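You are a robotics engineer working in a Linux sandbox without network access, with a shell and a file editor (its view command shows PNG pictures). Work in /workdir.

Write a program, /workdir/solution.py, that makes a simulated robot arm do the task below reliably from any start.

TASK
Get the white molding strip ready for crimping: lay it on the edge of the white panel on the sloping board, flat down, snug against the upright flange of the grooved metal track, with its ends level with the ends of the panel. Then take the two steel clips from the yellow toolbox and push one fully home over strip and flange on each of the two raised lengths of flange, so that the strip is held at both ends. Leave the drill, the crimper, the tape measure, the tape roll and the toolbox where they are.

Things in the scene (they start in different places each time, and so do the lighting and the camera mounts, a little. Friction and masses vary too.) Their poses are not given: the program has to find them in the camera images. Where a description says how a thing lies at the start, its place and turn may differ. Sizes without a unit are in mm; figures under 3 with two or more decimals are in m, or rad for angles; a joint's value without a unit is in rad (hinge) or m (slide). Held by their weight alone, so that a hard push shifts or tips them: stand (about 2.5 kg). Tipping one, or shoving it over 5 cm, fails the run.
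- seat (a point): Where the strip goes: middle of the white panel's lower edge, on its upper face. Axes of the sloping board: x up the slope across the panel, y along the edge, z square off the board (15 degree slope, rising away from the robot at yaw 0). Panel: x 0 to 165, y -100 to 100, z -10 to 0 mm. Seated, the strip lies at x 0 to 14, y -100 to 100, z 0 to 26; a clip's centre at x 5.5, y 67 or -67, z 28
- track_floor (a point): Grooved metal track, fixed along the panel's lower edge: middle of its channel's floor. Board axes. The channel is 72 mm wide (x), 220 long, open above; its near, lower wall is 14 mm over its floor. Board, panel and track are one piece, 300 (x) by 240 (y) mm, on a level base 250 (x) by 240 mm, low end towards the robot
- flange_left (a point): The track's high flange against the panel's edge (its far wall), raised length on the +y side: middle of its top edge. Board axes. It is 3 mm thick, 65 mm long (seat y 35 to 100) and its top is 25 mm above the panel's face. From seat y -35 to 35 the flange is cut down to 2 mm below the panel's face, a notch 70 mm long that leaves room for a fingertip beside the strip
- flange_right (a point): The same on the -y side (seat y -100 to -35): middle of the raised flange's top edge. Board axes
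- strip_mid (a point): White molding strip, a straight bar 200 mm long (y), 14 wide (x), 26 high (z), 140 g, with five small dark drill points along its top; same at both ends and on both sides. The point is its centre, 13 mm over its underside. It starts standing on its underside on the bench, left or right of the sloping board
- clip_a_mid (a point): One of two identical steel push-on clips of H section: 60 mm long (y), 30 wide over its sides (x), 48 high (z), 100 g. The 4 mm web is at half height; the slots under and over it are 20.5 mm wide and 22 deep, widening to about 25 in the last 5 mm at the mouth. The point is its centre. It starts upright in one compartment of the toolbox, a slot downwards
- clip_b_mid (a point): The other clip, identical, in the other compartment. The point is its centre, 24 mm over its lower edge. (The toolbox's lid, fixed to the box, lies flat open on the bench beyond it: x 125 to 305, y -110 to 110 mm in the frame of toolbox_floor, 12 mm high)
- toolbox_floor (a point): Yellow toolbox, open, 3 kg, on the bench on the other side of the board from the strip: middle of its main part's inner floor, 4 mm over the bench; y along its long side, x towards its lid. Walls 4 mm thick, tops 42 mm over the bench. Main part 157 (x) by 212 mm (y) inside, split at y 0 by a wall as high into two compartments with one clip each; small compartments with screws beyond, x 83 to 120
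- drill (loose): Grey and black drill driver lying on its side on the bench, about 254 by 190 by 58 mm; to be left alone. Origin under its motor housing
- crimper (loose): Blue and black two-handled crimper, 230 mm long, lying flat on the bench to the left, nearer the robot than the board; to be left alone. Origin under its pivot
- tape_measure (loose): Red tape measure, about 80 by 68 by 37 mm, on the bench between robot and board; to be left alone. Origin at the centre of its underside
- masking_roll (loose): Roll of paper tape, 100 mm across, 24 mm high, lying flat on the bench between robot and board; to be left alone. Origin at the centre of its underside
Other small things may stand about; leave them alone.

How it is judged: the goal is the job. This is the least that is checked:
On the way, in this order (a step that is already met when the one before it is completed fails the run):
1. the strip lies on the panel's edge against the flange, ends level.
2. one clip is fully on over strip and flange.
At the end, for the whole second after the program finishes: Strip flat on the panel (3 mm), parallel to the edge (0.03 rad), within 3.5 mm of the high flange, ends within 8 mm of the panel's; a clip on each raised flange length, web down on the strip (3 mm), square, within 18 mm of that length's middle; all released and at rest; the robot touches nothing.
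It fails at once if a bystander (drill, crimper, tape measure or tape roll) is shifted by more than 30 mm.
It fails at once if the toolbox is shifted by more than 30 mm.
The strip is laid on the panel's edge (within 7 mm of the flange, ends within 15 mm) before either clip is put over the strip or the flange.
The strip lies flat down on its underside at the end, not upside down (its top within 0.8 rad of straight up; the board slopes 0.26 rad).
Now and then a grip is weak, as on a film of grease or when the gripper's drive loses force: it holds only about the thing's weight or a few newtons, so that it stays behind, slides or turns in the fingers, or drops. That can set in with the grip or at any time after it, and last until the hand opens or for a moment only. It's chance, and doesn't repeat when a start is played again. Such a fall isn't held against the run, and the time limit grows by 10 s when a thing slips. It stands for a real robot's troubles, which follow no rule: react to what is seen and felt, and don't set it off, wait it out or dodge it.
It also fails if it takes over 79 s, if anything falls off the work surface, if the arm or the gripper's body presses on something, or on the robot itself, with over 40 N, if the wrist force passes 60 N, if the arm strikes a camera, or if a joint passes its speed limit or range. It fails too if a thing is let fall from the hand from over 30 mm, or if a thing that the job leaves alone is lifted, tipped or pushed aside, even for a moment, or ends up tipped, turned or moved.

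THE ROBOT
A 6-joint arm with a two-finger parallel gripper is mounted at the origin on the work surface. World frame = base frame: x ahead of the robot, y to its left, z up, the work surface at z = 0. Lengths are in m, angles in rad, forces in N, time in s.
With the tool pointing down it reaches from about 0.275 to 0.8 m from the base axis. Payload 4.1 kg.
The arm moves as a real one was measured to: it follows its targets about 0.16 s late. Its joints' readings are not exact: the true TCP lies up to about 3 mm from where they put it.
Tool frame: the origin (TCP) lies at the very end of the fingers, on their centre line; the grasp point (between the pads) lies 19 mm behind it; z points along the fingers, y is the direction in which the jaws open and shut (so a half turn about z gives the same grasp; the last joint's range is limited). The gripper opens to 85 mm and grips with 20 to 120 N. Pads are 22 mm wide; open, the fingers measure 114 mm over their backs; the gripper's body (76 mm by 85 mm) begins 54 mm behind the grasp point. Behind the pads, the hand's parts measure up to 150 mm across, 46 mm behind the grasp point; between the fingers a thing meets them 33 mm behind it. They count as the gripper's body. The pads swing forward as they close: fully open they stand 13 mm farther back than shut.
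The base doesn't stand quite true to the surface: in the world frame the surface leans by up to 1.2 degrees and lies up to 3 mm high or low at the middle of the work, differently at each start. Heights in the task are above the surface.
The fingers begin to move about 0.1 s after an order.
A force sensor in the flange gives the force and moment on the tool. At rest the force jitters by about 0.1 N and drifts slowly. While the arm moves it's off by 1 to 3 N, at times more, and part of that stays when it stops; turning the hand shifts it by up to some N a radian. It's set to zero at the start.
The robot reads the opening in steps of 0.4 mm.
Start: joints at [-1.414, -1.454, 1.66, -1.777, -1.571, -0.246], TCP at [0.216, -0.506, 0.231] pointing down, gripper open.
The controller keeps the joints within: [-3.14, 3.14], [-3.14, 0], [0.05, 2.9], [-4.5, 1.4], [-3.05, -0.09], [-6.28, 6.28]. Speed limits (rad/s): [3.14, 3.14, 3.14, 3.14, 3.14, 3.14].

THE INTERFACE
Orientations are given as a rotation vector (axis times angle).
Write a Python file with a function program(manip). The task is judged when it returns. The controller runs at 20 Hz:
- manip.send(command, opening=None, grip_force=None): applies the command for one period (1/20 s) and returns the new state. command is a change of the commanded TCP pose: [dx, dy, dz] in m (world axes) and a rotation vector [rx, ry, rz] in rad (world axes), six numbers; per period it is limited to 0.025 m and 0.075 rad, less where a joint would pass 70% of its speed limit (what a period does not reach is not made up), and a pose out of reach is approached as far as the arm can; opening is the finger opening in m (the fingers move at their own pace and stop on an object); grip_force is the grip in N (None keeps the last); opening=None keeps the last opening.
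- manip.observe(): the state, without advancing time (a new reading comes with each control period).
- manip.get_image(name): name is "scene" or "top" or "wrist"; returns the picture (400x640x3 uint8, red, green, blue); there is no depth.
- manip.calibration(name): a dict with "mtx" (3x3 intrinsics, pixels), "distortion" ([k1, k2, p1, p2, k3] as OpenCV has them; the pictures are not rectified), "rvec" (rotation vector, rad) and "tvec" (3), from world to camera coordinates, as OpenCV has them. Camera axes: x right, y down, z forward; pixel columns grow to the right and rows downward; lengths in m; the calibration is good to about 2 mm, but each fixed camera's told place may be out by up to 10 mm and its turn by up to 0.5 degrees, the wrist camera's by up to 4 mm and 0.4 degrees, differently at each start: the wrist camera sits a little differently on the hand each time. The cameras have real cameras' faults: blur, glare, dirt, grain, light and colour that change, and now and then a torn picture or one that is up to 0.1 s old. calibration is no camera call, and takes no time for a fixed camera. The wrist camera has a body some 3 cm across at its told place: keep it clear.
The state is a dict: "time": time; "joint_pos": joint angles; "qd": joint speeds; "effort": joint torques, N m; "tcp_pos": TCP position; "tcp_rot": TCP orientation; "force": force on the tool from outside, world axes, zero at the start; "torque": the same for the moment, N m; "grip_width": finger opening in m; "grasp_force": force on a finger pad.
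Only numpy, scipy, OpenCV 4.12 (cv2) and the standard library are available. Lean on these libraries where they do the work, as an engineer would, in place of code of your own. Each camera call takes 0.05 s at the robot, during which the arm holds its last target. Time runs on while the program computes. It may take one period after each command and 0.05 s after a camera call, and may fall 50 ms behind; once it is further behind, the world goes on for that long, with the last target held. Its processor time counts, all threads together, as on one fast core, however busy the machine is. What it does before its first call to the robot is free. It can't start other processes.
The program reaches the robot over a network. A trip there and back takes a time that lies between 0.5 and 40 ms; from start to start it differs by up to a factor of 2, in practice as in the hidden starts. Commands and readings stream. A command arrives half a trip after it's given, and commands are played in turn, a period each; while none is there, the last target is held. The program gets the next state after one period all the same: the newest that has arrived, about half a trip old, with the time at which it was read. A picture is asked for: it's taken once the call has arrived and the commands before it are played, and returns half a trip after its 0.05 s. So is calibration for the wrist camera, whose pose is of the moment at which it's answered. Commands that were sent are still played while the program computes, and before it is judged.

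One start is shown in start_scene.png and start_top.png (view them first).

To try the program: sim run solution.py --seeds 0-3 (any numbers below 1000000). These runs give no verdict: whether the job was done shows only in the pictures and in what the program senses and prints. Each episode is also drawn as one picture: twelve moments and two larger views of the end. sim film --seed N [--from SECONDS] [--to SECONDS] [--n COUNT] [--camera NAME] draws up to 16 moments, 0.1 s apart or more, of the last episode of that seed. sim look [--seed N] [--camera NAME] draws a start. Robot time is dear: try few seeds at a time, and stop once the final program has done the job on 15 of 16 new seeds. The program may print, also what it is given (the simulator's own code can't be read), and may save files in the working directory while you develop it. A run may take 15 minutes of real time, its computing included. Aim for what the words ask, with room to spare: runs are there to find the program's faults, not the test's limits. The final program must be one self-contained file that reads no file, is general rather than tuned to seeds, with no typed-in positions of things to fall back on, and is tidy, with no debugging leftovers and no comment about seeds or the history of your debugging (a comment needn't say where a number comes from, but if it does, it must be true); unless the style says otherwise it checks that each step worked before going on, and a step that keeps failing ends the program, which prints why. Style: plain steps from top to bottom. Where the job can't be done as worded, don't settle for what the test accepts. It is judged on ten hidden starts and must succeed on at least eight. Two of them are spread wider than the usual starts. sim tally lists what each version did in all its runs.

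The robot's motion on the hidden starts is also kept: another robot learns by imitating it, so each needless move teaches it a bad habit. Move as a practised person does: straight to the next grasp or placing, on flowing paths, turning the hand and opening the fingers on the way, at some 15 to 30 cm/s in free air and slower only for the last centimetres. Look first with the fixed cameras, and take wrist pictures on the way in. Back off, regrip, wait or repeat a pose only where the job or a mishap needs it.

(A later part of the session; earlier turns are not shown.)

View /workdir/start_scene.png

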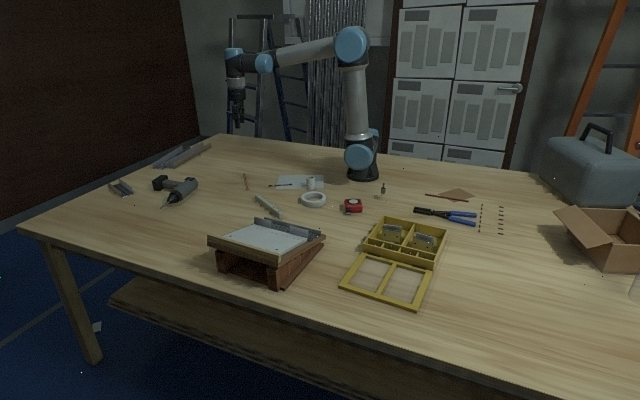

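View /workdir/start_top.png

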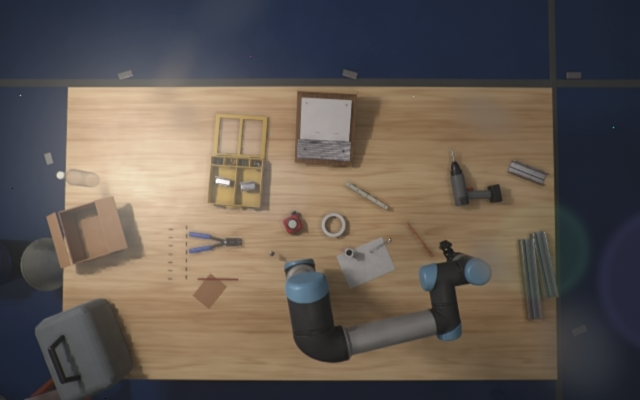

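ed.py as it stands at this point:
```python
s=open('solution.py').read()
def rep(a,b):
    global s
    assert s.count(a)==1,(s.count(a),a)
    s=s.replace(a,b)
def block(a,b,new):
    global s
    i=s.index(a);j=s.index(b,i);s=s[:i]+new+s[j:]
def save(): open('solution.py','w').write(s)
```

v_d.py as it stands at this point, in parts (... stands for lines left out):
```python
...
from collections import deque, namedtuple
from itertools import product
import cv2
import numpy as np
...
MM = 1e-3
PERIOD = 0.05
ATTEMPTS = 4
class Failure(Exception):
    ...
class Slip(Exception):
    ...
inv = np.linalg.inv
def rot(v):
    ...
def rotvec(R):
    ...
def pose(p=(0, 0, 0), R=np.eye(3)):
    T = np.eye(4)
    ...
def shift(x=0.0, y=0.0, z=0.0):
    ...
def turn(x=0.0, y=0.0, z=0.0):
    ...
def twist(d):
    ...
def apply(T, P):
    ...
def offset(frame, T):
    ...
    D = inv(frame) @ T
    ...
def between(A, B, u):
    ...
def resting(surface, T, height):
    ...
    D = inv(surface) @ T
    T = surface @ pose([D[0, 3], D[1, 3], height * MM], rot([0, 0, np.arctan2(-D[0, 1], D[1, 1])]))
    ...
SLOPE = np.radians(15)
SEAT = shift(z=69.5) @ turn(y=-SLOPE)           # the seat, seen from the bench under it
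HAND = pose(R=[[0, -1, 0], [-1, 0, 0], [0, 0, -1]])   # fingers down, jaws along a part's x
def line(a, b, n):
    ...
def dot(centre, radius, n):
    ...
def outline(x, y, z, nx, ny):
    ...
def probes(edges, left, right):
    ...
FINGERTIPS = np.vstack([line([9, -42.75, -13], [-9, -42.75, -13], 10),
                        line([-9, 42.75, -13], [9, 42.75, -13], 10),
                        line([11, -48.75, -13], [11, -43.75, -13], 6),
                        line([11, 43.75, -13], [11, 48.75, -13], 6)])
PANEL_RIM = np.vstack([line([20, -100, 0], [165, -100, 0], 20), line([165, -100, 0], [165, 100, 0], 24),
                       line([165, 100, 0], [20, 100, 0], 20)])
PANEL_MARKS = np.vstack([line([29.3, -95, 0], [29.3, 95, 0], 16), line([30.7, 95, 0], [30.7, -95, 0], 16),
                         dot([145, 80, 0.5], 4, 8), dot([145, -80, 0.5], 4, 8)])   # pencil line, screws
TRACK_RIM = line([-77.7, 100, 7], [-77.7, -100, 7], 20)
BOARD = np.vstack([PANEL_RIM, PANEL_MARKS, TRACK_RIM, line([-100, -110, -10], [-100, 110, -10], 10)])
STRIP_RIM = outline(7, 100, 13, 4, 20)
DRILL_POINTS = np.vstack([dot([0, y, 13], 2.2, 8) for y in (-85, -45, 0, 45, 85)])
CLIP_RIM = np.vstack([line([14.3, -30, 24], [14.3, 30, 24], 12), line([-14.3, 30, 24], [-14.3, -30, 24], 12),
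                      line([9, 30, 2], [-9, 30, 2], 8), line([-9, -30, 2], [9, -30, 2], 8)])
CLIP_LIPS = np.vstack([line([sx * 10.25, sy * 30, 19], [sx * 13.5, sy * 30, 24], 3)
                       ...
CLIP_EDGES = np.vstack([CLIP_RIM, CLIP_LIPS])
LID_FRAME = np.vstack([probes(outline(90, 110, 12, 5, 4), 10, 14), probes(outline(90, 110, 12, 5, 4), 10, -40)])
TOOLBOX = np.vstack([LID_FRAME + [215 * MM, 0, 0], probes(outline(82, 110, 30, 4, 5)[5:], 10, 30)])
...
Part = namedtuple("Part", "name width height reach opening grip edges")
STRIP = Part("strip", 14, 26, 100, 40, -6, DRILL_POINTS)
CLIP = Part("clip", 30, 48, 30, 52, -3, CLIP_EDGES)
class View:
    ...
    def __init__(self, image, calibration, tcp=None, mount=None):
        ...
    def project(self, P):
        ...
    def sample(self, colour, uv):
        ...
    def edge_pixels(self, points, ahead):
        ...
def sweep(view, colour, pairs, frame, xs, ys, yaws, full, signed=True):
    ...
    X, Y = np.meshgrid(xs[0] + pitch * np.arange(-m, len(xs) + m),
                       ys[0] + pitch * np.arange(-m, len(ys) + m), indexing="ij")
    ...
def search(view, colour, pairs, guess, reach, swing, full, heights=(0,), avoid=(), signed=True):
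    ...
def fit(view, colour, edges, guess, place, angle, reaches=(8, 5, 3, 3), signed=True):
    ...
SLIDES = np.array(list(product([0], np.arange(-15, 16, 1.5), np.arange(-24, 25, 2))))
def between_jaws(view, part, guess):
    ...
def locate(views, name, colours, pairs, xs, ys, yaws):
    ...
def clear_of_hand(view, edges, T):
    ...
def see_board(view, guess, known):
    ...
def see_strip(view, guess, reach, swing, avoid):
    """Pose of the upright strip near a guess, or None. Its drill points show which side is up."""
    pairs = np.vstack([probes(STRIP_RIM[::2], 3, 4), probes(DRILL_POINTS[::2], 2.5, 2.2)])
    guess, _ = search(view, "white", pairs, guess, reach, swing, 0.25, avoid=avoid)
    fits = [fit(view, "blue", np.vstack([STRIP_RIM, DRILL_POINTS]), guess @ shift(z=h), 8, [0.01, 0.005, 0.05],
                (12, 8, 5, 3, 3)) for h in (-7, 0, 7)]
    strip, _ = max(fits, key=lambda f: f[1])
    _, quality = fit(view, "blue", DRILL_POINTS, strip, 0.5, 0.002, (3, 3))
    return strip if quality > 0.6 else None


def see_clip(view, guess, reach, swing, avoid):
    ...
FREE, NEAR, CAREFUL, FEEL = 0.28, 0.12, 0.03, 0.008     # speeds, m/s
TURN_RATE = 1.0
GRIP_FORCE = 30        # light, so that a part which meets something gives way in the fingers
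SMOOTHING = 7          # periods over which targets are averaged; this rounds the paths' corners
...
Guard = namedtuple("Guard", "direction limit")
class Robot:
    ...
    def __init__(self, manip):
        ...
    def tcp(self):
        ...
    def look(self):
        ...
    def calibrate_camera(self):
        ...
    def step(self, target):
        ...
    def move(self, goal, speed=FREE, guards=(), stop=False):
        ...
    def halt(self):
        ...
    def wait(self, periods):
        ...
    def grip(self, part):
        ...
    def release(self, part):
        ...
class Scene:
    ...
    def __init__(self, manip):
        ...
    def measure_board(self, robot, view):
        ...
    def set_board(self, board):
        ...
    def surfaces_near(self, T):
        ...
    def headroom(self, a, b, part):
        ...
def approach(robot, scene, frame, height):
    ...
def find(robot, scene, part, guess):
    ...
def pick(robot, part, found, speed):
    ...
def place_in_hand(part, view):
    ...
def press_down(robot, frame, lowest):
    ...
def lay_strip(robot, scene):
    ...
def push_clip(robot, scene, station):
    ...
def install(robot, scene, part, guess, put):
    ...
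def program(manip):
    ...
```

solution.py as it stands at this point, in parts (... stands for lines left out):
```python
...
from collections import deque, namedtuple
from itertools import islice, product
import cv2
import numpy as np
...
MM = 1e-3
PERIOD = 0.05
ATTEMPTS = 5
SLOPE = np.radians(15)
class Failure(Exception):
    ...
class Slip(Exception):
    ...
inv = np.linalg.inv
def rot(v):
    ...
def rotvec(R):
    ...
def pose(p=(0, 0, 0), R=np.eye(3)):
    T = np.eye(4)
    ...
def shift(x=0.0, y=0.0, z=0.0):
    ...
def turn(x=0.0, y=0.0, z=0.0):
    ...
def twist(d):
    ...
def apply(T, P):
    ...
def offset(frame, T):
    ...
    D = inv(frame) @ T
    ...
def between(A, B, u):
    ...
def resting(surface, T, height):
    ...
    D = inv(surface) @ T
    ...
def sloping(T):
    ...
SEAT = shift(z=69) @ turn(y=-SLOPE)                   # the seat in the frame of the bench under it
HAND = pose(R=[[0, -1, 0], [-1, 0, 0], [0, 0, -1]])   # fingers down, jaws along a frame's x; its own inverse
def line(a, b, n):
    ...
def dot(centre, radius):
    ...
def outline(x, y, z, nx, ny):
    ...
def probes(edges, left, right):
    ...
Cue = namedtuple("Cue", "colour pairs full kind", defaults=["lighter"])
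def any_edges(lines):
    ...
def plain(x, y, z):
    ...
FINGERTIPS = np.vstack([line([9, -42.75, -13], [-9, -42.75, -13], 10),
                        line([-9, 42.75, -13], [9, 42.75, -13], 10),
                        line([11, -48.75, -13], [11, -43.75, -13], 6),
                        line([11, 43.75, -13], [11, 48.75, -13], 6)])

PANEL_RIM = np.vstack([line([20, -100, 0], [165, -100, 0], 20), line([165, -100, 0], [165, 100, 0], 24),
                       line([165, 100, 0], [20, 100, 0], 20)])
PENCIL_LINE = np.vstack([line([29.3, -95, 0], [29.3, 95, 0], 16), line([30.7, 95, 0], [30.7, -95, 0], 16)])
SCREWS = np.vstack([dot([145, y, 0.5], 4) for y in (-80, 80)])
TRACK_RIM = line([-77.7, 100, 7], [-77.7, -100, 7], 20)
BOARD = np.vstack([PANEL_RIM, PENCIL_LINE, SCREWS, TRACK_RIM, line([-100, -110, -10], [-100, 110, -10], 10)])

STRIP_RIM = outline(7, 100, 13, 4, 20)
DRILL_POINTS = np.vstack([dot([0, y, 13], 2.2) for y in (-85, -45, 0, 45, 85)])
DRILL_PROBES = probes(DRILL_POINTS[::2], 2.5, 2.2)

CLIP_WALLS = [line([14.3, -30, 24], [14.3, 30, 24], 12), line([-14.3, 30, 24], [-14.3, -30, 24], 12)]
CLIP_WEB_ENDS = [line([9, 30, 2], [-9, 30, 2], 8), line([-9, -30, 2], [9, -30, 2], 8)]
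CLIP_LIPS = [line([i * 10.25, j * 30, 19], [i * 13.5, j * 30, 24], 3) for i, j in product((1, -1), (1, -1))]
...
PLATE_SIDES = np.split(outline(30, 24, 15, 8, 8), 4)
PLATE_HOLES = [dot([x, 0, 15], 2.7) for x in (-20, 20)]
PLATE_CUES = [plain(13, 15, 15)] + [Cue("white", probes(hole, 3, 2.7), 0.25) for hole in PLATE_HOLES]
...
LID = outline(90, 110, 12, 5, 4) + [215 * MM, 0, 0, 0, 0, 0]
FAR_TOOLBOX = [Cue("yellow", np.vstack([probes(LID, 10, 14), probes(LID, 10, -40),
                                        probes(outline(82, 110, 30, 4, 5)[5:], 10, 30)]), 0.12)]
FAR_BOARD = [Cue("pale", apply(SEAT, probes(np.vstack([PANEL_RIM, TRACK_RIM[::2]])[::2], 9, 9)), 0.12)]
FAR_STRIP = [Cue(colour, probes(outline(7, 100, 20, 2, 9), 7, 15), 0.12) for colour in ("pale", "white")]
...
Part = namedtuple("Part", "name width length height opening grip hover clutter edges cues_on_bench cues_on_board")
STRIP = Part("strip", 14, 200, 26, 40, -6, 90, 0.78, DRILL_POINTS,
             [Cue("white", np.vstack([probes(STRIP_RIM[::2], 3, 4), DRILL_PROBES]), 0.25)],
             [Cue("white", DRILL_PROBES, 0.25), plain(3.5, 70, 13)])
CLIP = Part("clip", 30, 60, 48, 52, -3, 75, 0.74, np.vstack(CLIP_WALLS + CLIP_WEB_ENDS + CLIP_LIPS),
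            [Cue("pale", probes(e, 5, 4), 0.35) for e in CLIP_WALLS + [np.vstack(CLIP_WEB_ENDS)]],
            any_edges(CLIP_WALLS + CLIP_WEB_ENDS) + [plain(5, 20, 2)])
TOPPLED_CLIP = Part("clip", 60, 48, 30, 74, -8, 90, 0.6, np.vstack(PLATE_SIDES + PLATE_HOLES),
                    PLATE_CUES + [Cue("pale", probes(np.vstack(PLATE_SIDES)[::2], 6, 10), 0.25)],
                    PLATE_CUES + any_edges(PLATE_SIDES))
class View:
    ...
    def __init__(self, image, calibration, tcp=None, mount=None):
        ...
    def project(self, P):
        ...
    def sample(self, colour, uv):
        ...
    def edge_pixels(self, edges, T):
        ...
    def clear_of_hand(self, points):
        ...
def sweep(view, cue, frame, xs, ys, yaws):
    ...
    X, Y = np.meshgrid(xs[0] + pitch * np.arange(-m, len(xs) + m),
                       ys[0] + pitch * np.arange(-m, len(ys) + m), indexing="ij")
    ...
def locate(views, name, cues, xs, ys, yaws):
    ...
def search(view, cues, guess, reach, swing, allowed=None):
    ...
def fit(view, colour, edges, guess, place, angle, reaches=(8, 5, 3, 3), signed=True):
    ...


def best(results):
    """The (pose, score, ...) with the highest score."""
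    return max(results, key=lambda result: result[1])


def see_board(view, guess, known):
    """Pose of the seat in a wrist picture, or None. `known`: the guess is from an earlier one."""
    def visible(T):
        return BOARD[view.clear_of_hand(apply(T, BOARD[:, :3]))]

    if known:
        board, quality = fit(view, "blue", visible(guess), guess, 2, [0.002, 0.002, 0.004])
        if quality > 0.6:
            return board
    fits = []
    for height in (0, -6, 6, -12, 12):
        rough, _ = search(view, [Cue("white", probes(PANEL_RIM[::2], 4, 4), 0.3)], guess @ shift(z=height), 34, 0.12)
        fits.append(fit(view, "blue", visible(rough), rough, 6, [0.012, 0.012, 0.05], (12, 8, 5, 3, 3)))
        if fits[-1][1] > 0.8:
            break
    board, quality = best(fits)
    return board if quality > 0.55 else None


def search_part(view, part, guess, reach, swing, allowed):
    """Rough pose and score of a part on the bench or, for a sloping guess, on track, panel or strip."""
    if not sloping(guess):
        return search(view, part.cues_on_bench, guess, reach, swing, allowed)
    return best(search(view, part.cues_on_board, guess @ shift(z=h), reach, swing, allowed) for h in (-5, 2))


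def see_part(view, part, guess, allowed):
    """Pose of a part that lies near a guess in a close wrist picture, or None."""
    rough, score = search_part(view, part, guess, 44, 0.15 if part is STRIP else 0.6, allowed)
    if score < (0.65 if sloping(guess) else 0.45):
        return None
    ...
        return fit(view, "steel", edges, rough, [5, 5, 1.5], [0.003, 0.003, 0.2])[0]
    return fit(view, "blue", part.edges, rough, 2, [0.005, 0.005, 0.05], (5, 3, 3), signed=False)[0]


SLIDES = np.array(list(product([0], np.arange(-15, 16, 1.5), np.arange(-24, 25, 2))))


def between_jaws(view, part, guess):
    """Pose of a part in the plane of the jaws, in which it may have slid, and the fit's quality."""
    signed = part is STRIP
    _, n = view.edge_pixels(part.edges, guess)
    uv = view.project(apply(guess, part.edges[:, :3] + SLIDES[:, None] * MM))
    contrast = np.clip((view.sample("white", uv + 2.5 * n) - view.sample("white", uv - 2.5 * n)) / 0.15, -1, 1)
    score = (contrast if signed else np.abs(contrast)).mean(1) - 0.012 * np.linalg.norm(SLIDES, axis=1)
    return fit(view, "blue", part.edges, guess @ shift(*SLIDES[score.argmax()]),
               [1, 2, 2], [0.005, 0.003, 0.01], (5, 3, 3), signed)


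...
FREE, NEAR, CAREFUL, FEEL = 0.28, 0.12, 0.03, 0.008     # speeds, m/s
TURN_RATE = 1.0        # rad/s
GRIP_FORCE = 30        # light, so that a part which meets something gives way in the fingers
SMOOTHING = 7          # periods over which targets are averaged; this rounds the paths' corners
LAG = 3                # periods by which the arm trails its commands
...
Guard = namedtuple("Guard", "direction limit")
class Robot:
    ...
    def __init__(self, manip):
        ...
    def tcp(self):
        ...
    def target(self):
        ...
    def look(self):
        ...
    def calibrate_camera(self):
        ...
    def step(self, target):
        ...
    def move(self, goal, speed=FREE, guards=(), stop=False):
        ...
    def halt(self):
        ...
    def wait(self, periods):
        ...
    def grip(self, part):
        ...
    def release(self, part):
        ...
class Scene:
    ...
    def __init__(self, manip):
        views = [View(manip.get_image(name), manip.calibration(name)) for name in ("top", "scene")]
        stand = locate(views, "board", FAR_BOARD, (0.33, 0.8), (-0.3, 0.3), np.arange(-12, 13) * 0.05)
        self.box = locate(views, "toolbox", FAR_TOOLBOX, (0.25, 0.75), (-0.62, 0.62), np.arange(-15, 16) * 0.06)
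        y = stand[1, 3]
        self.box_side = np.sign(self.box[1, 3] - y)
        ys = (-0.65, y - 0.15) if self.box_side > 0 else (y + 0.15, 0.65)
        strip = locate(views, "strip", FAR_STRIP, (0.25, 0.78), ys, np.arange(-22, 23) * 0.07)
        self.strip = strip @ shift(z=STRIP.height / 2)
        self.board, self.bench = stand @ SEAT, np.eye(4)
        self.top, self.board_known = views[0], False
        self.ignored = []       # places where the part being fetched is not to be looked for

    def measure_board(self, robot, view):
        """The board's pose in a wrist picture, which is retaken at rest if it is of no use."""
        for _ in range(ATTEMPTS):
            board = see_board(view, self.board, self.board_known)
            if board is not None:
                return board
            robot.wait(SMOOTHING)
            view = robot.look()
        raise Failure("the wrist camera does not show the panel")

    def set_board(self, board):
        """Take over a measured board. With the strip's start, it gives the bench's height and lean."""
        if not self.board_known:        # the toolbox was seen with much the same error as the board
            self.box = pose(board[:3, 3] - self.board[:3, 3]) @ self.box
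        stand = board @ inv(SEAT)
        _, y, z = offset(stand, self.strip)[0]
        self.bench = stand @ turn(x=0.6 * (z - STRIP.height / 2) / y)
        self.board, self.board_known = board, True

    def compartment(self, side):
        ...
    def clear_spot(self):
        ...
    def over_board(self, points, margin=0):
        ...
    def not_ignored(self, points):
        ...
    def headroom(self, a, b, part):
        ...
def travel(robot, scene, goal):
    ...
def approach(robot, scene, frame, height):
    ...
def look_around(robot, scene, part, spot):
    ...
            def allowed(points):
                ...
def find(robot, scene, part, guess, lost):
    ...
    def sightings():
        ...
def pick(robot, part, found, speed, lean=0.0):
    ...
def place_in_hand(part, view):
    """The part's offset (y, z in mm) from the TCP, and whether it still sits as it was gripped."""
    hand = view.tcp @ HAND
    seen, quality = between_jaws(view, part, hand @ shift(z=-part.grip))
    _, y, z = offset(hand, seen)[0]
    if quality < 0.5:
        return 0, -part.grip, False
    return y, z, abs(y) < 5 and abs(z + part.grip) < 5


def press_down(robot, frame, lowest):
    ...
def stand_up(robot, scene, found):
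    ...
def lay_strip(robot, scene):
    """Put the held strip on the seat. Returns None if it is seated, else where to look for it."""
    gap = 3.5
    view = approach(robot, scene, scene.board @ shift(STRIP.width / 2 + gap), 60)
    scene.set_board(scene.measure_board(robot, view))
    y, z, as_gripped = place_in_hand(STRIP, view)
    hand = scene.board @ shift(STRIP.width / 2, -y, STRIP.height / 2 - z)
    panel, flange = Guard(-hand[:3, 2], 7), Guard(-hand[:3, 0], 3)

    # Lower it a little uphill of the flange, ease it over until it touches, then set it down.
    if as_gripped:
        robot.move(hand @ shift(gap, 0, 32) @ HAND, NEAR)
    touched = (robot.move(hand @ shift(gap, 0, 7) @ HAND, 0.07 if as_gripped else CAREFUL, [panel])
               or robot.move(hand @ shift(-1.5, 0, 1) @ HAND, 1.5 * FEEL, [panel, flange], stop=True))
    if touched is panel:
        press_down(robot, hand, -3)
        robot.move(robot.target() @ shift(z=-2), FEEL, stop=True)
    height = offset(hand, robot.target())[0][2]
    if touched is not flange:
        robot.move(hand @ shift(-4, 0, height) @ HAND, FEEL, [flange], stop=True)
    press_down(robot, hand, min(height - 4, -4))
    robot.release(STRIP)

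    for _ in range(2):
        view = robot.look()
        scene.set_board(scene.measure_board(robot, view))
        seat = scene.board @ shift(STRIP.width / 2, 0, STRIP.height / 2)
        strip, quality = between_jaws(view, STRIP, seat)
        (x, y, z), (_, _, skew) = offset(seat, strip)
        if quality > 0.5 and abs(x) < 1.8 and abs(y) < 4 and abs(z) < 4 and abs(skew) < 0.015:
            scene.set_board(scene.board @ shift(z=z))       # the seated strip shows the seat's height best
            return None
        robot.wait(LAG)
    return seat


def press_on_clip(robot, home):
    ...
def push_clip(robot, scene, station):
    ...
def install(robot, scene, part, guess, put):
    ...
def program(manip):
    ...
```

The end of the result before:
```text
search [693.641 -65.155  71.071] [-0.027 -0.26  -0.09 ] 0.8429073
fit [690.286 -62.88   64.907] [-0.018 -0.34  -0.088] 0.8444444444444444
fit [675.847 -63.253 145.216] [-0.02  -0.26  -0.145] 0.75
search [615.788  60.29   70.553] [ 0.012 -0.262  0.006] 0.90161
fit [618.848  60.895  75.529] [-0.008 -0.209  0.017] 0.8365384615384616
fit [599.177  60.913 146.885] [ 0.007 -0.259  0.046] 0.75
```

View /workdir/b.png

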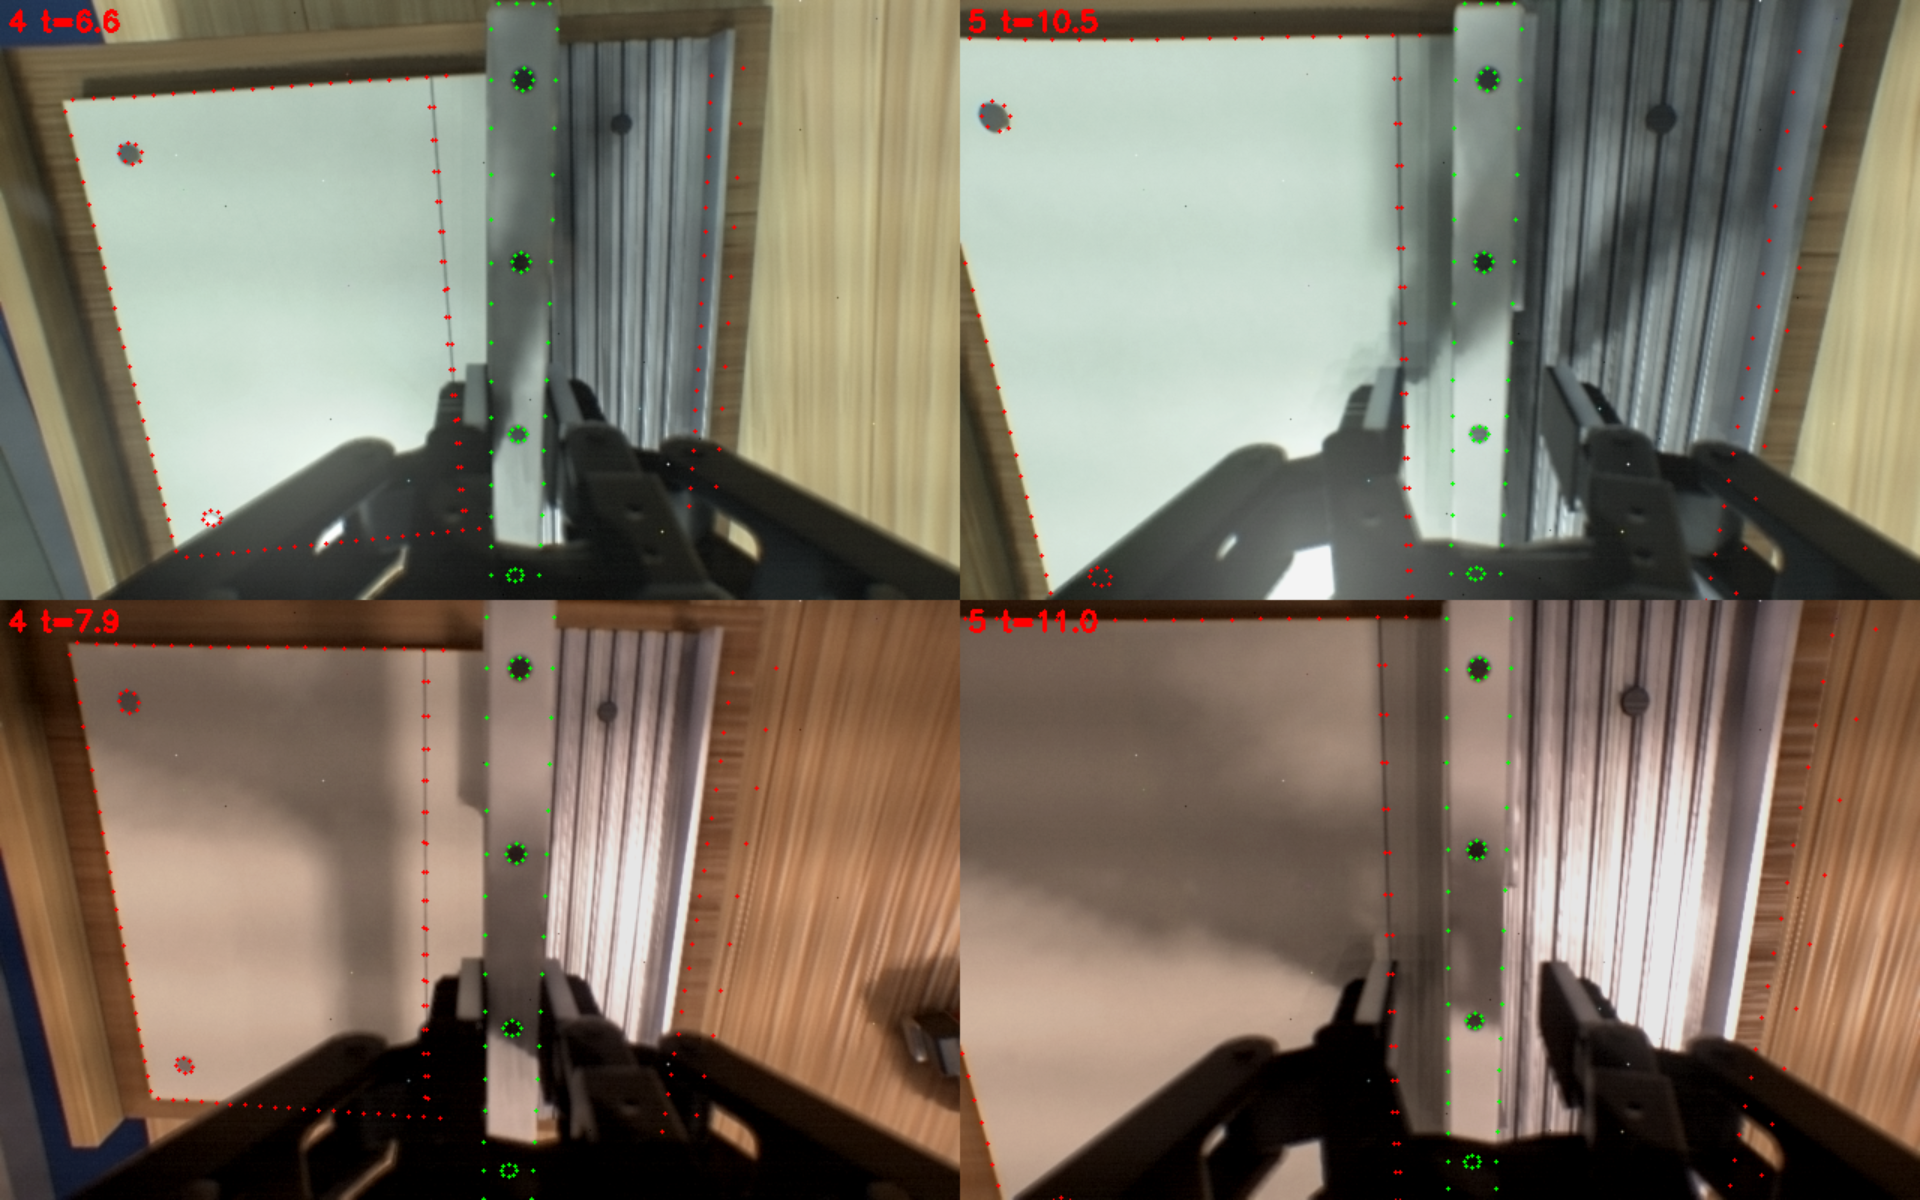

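```bash
cd /workdir; cp solution.py v_prev.py; python3 - <<'E'
from ed import *
rep("BOARD = np.vstack([PANEL_RIM, PENCIL_LINE, SCREWS, TRACK_RIM, line([-100, -110, -10], [-100, 110, -10], 10)])",
"PANEL = np.vstack([PANEL_RIM, PENCIL_LINE, SCREWS])\nBOARD = np.vstack([PANEL, TRACK_RIM, line([-100, -110, -10], [-100, 110, -10], 10)])")
block("def see_board","def search_part",'''def see_board(view, guess, known):
    """Pose of the seat in a wrist picture, or None. `known`: the guess is from an earlier one."""
    def visible(edges, T):
        return edges[view.clear_of_hand(apply(T, edges[:, :3]))]

    if known:
        board, quality = fit(view, "blue", visible(BOARD, guess), guess, 2, [0.002, 0.002, 0.004], (6, 4, 3, 3))
        if quality > 0.6:
            return board

    # The track has many parallel edges, so the panel is fitted first, at the board's nominal slope.
    rim, fits = Cue("white", probes(PANEL_RIM[::2], 4, 4), 0.3), []
    for height in (0, -6, 6, -12, 12):
        start = resting(np.eye(4), guess, guess[2, 3] / MM + height) @ turn(y=-SLOPE)
        T, _ = search(view, [rim], start, 34, 0.12)
        T, _ = fit(view, "blue", visible(PANEL, T), T, 6, [0.004, 0.001, 0.05], (12, 8, 5, 3))
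        T, quality = fit(view, "blue", visible(BOARD, T), T, 3, [0.01, 0.008, 0.02], (6, 4, 3, 3))
        lean = np.arccos(min((T @ inv(SEAT))[2, 2], 1))
        fits.append((T, quality - 10 * max(lean - 0.03, 0)))
        if fits[-1][1] > 0.85:
            break
    board, quality = best(fits)
    return board if quality > 0.55 else None


''')
rep("self.top, self.board_known = views[0], False","self.top = views[0]")
rep("def measure_board(self, robot, view):","def measure_board(self, robot, view, known=True):")
rep("self.board, self.board_known)","self.board, known)")
rep('''        if not self.board_known:        # the toolbox was seen with much the same error as the board
            self.box = pose(board[:3, 3] - self.board[:3, 3]) @ self.box
''','''        self.box = pose(board[:3, 3] - self.board[:3, 3]) @ self.box    # it was seen with much the same error
''')
rep("self.board, self.board_known = board, True","self.board = board")
rep('''    scene.set_board(scene.measure_board(robot, view))
    y, z, as''','''    scene.set_board(scene.measure_board(robot, view, known=False))
    y, z, as''')
save()
E
cat > t14.py <<'E'
import solution,v_prev
from solution import *
import pickle,glob,time
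np.set_printoptions(precision=1,suppress=True,linewidth=200)
rng=np.random.default_rng(0);seen=set();E={0:[],1:[]};tt=[]
for f in sorted(glob.glob('data/r[d-n]*')):
    d=pickle.load(open(f,'rb'));cal=d['C']['wrist']
    cb=[c for c in d['calls'] if c[0]=='see_board'];cs=[c for c in d['calls'] if c[0]=='between_jaws']
    if len(cs)<2 or cs[1][1]!=cs[0][1]+1 or f[8:] in seen:continue
    seen.add(f[8:]);c=cb[0];v=View(d['I'][c[1]][1],cal,inv(c[2]),np.eye(4));S=cs[1][-1][0][:3,3]
    out=[]
    for k in range(12):
        g=pose(rng.uniform(-1,1,3)*[.008,.008,.007]*(k>0))@c[3][0]@turn(z=rng.uniform(-.04,.04)*(k>0))
        for m,M in enumerate((v_prev,solution)):
            t=time.process_time();B=M.see_board(v,g,False)
            if m:tt.append(time.process_time()-t)
            e=np.full(3,99.) if B is None else offset(B,pose(S))[0]-[7,0,13];E[m].append(e)
    print(f,np.abs(E[0][-12:]).max(0),np.min(E[1][-12:],0),np.max(E[1][-12:],0),np.mean(tt[-12:]).round(3))
E
OMP_NUM_THREADS=1 python3 t14.py
```

```text
data/rd_2633.pkl [0.4 0.1 0.2] [-0.5  0.1 -0.3] [-0.5  0.2 -0.3] 0.016
data/rd_4111.pkl [0.3 0.1 0.2] [ 0.3 -0.1  0.2] [ 0.3 -0.1  0.3] 0.016
data/rd_4835.pkl [ 4.8  1.8 10.3] [-4.8 -1.7 -8.2] [ 0.3  1.7 10.4] 0.079
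data/rd_6157.pkl [0.6 1.1 8.9] [-0.  -0.   0.5] [0.  0.1 0.5] 0.02
data/rd_7284.pkl [0.1 0.3 0.4] [ 0.2 -0.3  0.5] [ 0.3 -0.2  0.5] 0.022
data/rd_7830.pkl [0.3 0.1 0.2] [-0.3 -0.1 -0.2] [-0.3 -0.  -0.1] 0.015
data/rl_2491.pkl [ 0.3  2.9 12. ] [-6.3 -0.   0.1] [-0.3  2.1  8.6] 0.036
data/rl_3283.pkl [0.  0.3 0.2] [-0.1 -0.3  0.1] [-0.1 -0.3  0.1] 0.03
data/rl_7014.pkl [0.2 0.3 1.2] [ 0.2 -0.2  1.3] [ 0.2 -0.2  1.3] 0.021
data/rm_3486.pkl [0.9 1.5 9.9] [-0.  -1.5  0.2] [ 0.  -1.4  0.2] 0.018
data/rm_617.pkl [0.5 1.1 7.4] [-0.4  1.1 -0.2] [-0.4  1.1 -0.2] 0.017
data/rm_8631.pkl [0.4 0.1 0.5] [-0.4  0.  -0.6] [-0.4  0.1 -0.5] 0.02
```

```bash
cd /workdir; cat > t15.py <<'E'
import solution
from solution import *
import pickle
np.set_printoptions(precision=1,suppress=True,linewidth=200)
o=[]
for f in ['rd_4835','rl_2491']:
    d=pickle.load(open('data/%s.pkl'%f,'rb'));cal=d['C']['wrist']
    c=[c for c in d['calls'] if c[0]=='see_board'][0];v=View(d['I'][c[1]][1],cal,inv(c[2]),np.eye(4));B=c[-1];guess=c[3][0]
    vis=lambda e,T:e[v.clear_of_hand(apply(T,e[:,:3]))]
    for h in range(-12,13,3):
        start=resting(np.eye(4),guess,guess[2,3]/MM+h)@turn(y=-SLOPE)
        T,s=search(v,[Cue("white",probes(PANEL_RIM[::2],4,4),0.3)],start,34,.12)
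        T1,q1=fit(v,"blue",vis(PANEL,T),T,6,[0.004,0.001,0.05],(12,8,5,3))
        T2,q2=fit(v,"blue",vis(BOARD,T1),T1,3,[0.01,0.008,0.02],(6,4,3,3))
        print(h,offset(B,T)[0],'%.2f'%s,offset(B,T1)[0],'%.2f'%q1,offset(B,T2)[0],offset(B,T2)[1]*1e3,'%.2f'%q2)
    im=d['I'][c[1]][1].copy()
    for u in v.project(apply(B,BOARD[:,:3])): cv2.circle(im,tuple(u.round().astype(int)),0,(255,0,0),-1)
    o.append(cv2.resize(im,None,fx=1.5,fy=1.5))
cv2.imwrite('a.png',np.hstack(o)[...,::-1])
E
python3 t15.py
```

View /workdir/a.png

```text
-12 [  8.4  -3.3 -12.6] 0.84 [  5.3  -2.  -10.5] 0.72 [  5.4  -1.8 -10.8] [  0.7 -13.5   1. ] 0.64
-9 [11.2 -5.3 -9.6] 0.93 [  9.7  -3.3 -17.5] 0.60 [  9.2  -2.7 -15.7] [ 0.  -5.9  0.4] 0.58
-6 [ 7.9 -5.4 -6.8] 0.93 [  5.3  -2.  -10.5] 0.72 [  5.4  -1.8 -10.9] [  0.6 -13.5   1. ] 0.64
-3 [ 8.7 -5.4 -3.9] 0.88 [5.1 0.7 4.4] 0.55 [4.7 1.5 7.7] [-3.4  2.9 -1.3] 0.59
0 [ 3.4 -3.5 -1. ] 0.86 [-0.1 -0.4 -1.8] 0.88 [ 0.   0.1 -0.3] [-2.8 -1.9 -1.2] 0.82
3 [39.9  5.3  2.4] 0.87 [40.1  0.2  2.2] 0.48 [41.5  0.2  0.6] [ -0.2 -12.2   0.6] 0.51
6 [2.7 2.5 4.8] 0.90 [-0.1 -0.4 -1.7] 0.90 [ 0.   0.1 -0.3] [-2.8 -1.9 -1.2] 0.83
9 [3.5 0.5 7.7] 0.90 [ 0.1  2.1 12. ] 0.74 [ 0.1  2.  10.6] [  3.  -20.7   2.2] 0.59
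12 [34.1  7.1 11. ] 0.91 [35.3  1.2  8. ] 0.48 [35.1  1.6  8.4] [ -0.7 -11.1   0.9] 0.50
-12 [ 15.   -5.9 -15.5] 0.85 [  9.5  -2.1 -12.3] 0.56 [ 10.   -2.8 -14.7] [0.1 1.6 0.1] 0.67
-9 [  9.9  -3.9 -12.6] 0.83 [ 6.6 -1.2 -8. ] 0.60 [ 6.  -1.9 -8.5] [5.  2.7 2.5] 0.66
-6 [ 8.7 -5.8 -9.6] 0.81 [ 4.6 -0.6 -4.9] 0.66 [ 6.  -1.9 -8.4] [5.1 3.1 2.5] 0.67
-3 [ 3.5 -3.8 -6.7] 0.79 [0.  0.5 1.9] 0.96 [0. 0. 0.] [ 0.   0.7 -0.1] 0.97
0 [18.3  2.2 -4. ] 0.79 [20.  -0.5 -4.4] 0.56 [20.6 -1.  -4.9] [-0.2 14.  -2. ] 0.58
3 [ 3.1 -3.8 -0.9] 0.78 [0.  0.5 1.9] 0.96 [0.  0.  0.1] [ 0.1  0.7 -0.1] 0.97
6 [13.9  4.2  1.8] 0.77 [15.   0.8  2.4] 0.55 [16.3  0.  -0. ] [-0.1  7.7 -1.7] 0.56
9 [12.8  4.2  4.7] 0.78 [19.4 -0.3 -3.6] 0.55 [20.6 -1.  -4.8] [-0.1 13.8 -1.9] 0.59
12 [-6.4  0.3  7.9] 0.76 [0.  0.6 1.8] 0.97 [ 0. -0.  0.] [ 0.1  0.6 -0. ] 0.97
```

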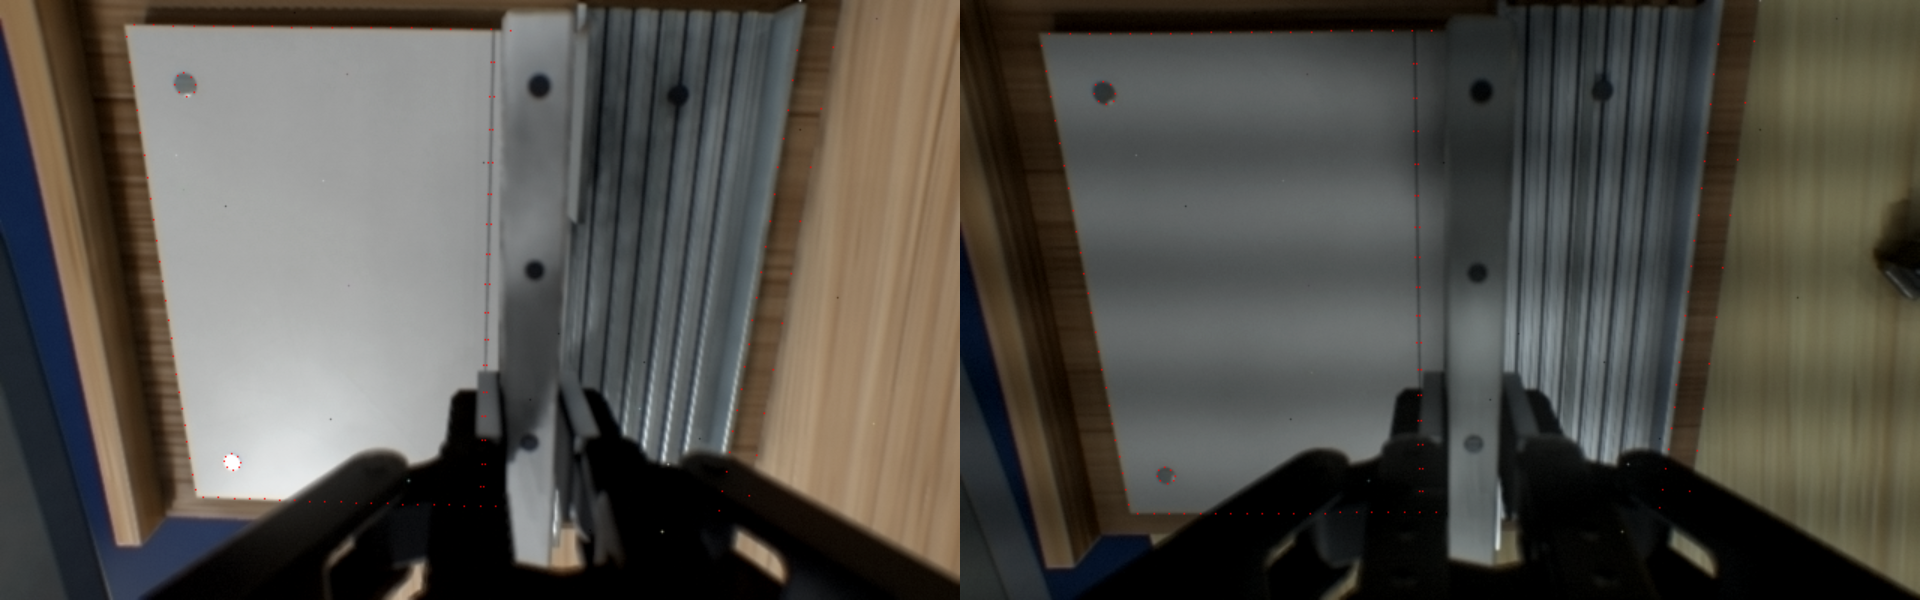

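```bash
cd /workdir; python3 - <<'E'
from ed import *
rep('''    rim, fits = Cue("white", probes(PANEL_RIM[::2], 4, 4), 0.3), []
    for height in (0, -6, 6, -12, 12):''','''    cues = [Cue("white", probes(visible(PANEL_RIM[::2], guess), 3, 3), 0.5),
            Cue("pale", probes(visible(np.vstack([PANEL_RIM[20:44:3], TRACK_RIM[::2]]), guess), 3, 3), 0.3)]
    fits = []
    for height in (0, -4, 4, -8, 8, -12, 12, -16, 16):''')
rep("search(view, [rim], start","search(view, cues, start")
rep("> 0.85:","> 0.8:")
rep("quality > 0.55 else None\n\n\ndef search_part","quality > 0.6 else None\n\n\ndef search_part")
save()
E
sed -i 's/ or f\[8:\] in seen//; s/r\[d-n\]/r[b-n]/; s/range(12)/range(8)/; s/-12:/-8:/g; s/enumerate((v_prev,solution))/enumerate((solution,))/; s/if m:tt/tt/; s/print(f,np.abs.*/print(f,np.min(E[0][-8:],0),np.max(E[0][-8:],0),np.mean(tt[-8:]).round(3))/' t14.py;  OMP_NUM_THREADS=1 python3 t14.py
```

```text
data/rb_1093.pkl [0.4 0.3 5.3] [0.4 0.4 5.5] 0.033
data/rb_5187.pkl [0.4 1.  0.6] [0.4 1.  0.7] 0.037
data/rb_8813.pkl [-0.9  0.3  3.6] [-0.9  0.3  3.6] 0.092
data/rb_9964.pkl [-1.   0.1  4.6] [-1.   0.2  4.7] 0.032
data/rc_1093.pkl [-0.   0.2  0.5] [-0.   0.2  0.6] 0.03
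data/rc_4111.pkl [ 0.4 -0.1 -0.3] [ 0.4 -0.  -0.2] 0.035
data/rc_7284.pkl [-0.1 -1.   0.2] [ 0.2 -0.2  2.9] 0.062
data/rc_8813.pkl [ 0.1 -0.2  1.1] [ 0.1 -0.1  1.1] 0.027
data/rc_9964.pkl [ 0.2  0.1 -0.3] [ 0.2  0.1 -0.3] 0.032
data/rd_2633.pkl [-0.5  0.1 -0.3] [-0.5  0.2 -0.3] 0.023
data/rd_4111.pkl [ 0.3 -0.1  0.2] [ 0.3 -0.1  0.3] 0.022
data/rd_4835.pkl [ 0.3 -0.2 -0.3] [ 0.3 -0.1 -0.1] 0.028
data/rd_6157.pkl [-0.  -0.   0.5] [0.  0.1 0.6] 0.037
data/rd_7284.pkl [ 0.2 -0.3  0.5] [ 0.3 -0.2  0.5] 0.029
data/rd_7830.pkl [-0.3 -0.1 -0.2] [-0.3 -0.  -0.1] 0.026
data/re_6157.pkl [-0.  -0.   0.4] [0.  0.1 0.4] 0.038
data/rf_2633.pkl [-0.5  0.  -0.3] [-0.5  0.1 -0.3] 0.025
data/rf_4835.pkl [ 0.3 -0.2  0.1] [ 0.3 -0.1  0.3] 0.027
data/rf_6157.pkl [-0.  -0.   0.4] [0.  0.  0.4] 0.052
data/rg_2633.pkl [-0.5  0.1 -0.3] [-0.5  0.1 -0.3] 0.03
data/rg_4835.pkl [ 0.3 -0.2 -0.3] [ 0.3  0.  -0. ] 0.034
data/rg_6157.pkl [-0.   0.   0.4] [0.  0.1 0.4] 0.057
data/rh_2633.pkl [-0.5 -0.  -0.2] [-0.5 -0.  -0.2] 0.031
data/rh_4835.pkl [ 0.3 -0.3  0. ] [ 0.3 -0.   0.3] 0.036
data/rh_6157.pkl [-0.  -0.   0.4] [0.  0.1 0.5] 0.073
data/rl_2491.pkl [-0.3 -0.   0.1] [-0.3  0.   0.1] 0.062
data/rl_3283.pkl [-0.1 -0.3  0.1] [-0.1 -0.3  0.1] 0.045
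data/rl_7014.pkl [ 0.2 -0.2  1.3] [ 0.2 -0.2  1.3] 0.03
data/rm_3486.pkl [-0.  -1.5  0.2] [ 0.  -1.4  0.2] 0.021
data/rm_617.pkl [-0.4  1.1 -0.2] [-0.4  1.1 -0.2] 0.025
data/rm_8631.pkl [-0.4  0.  -0.6] [-0.4  0.1 -0.5] 0.02
```

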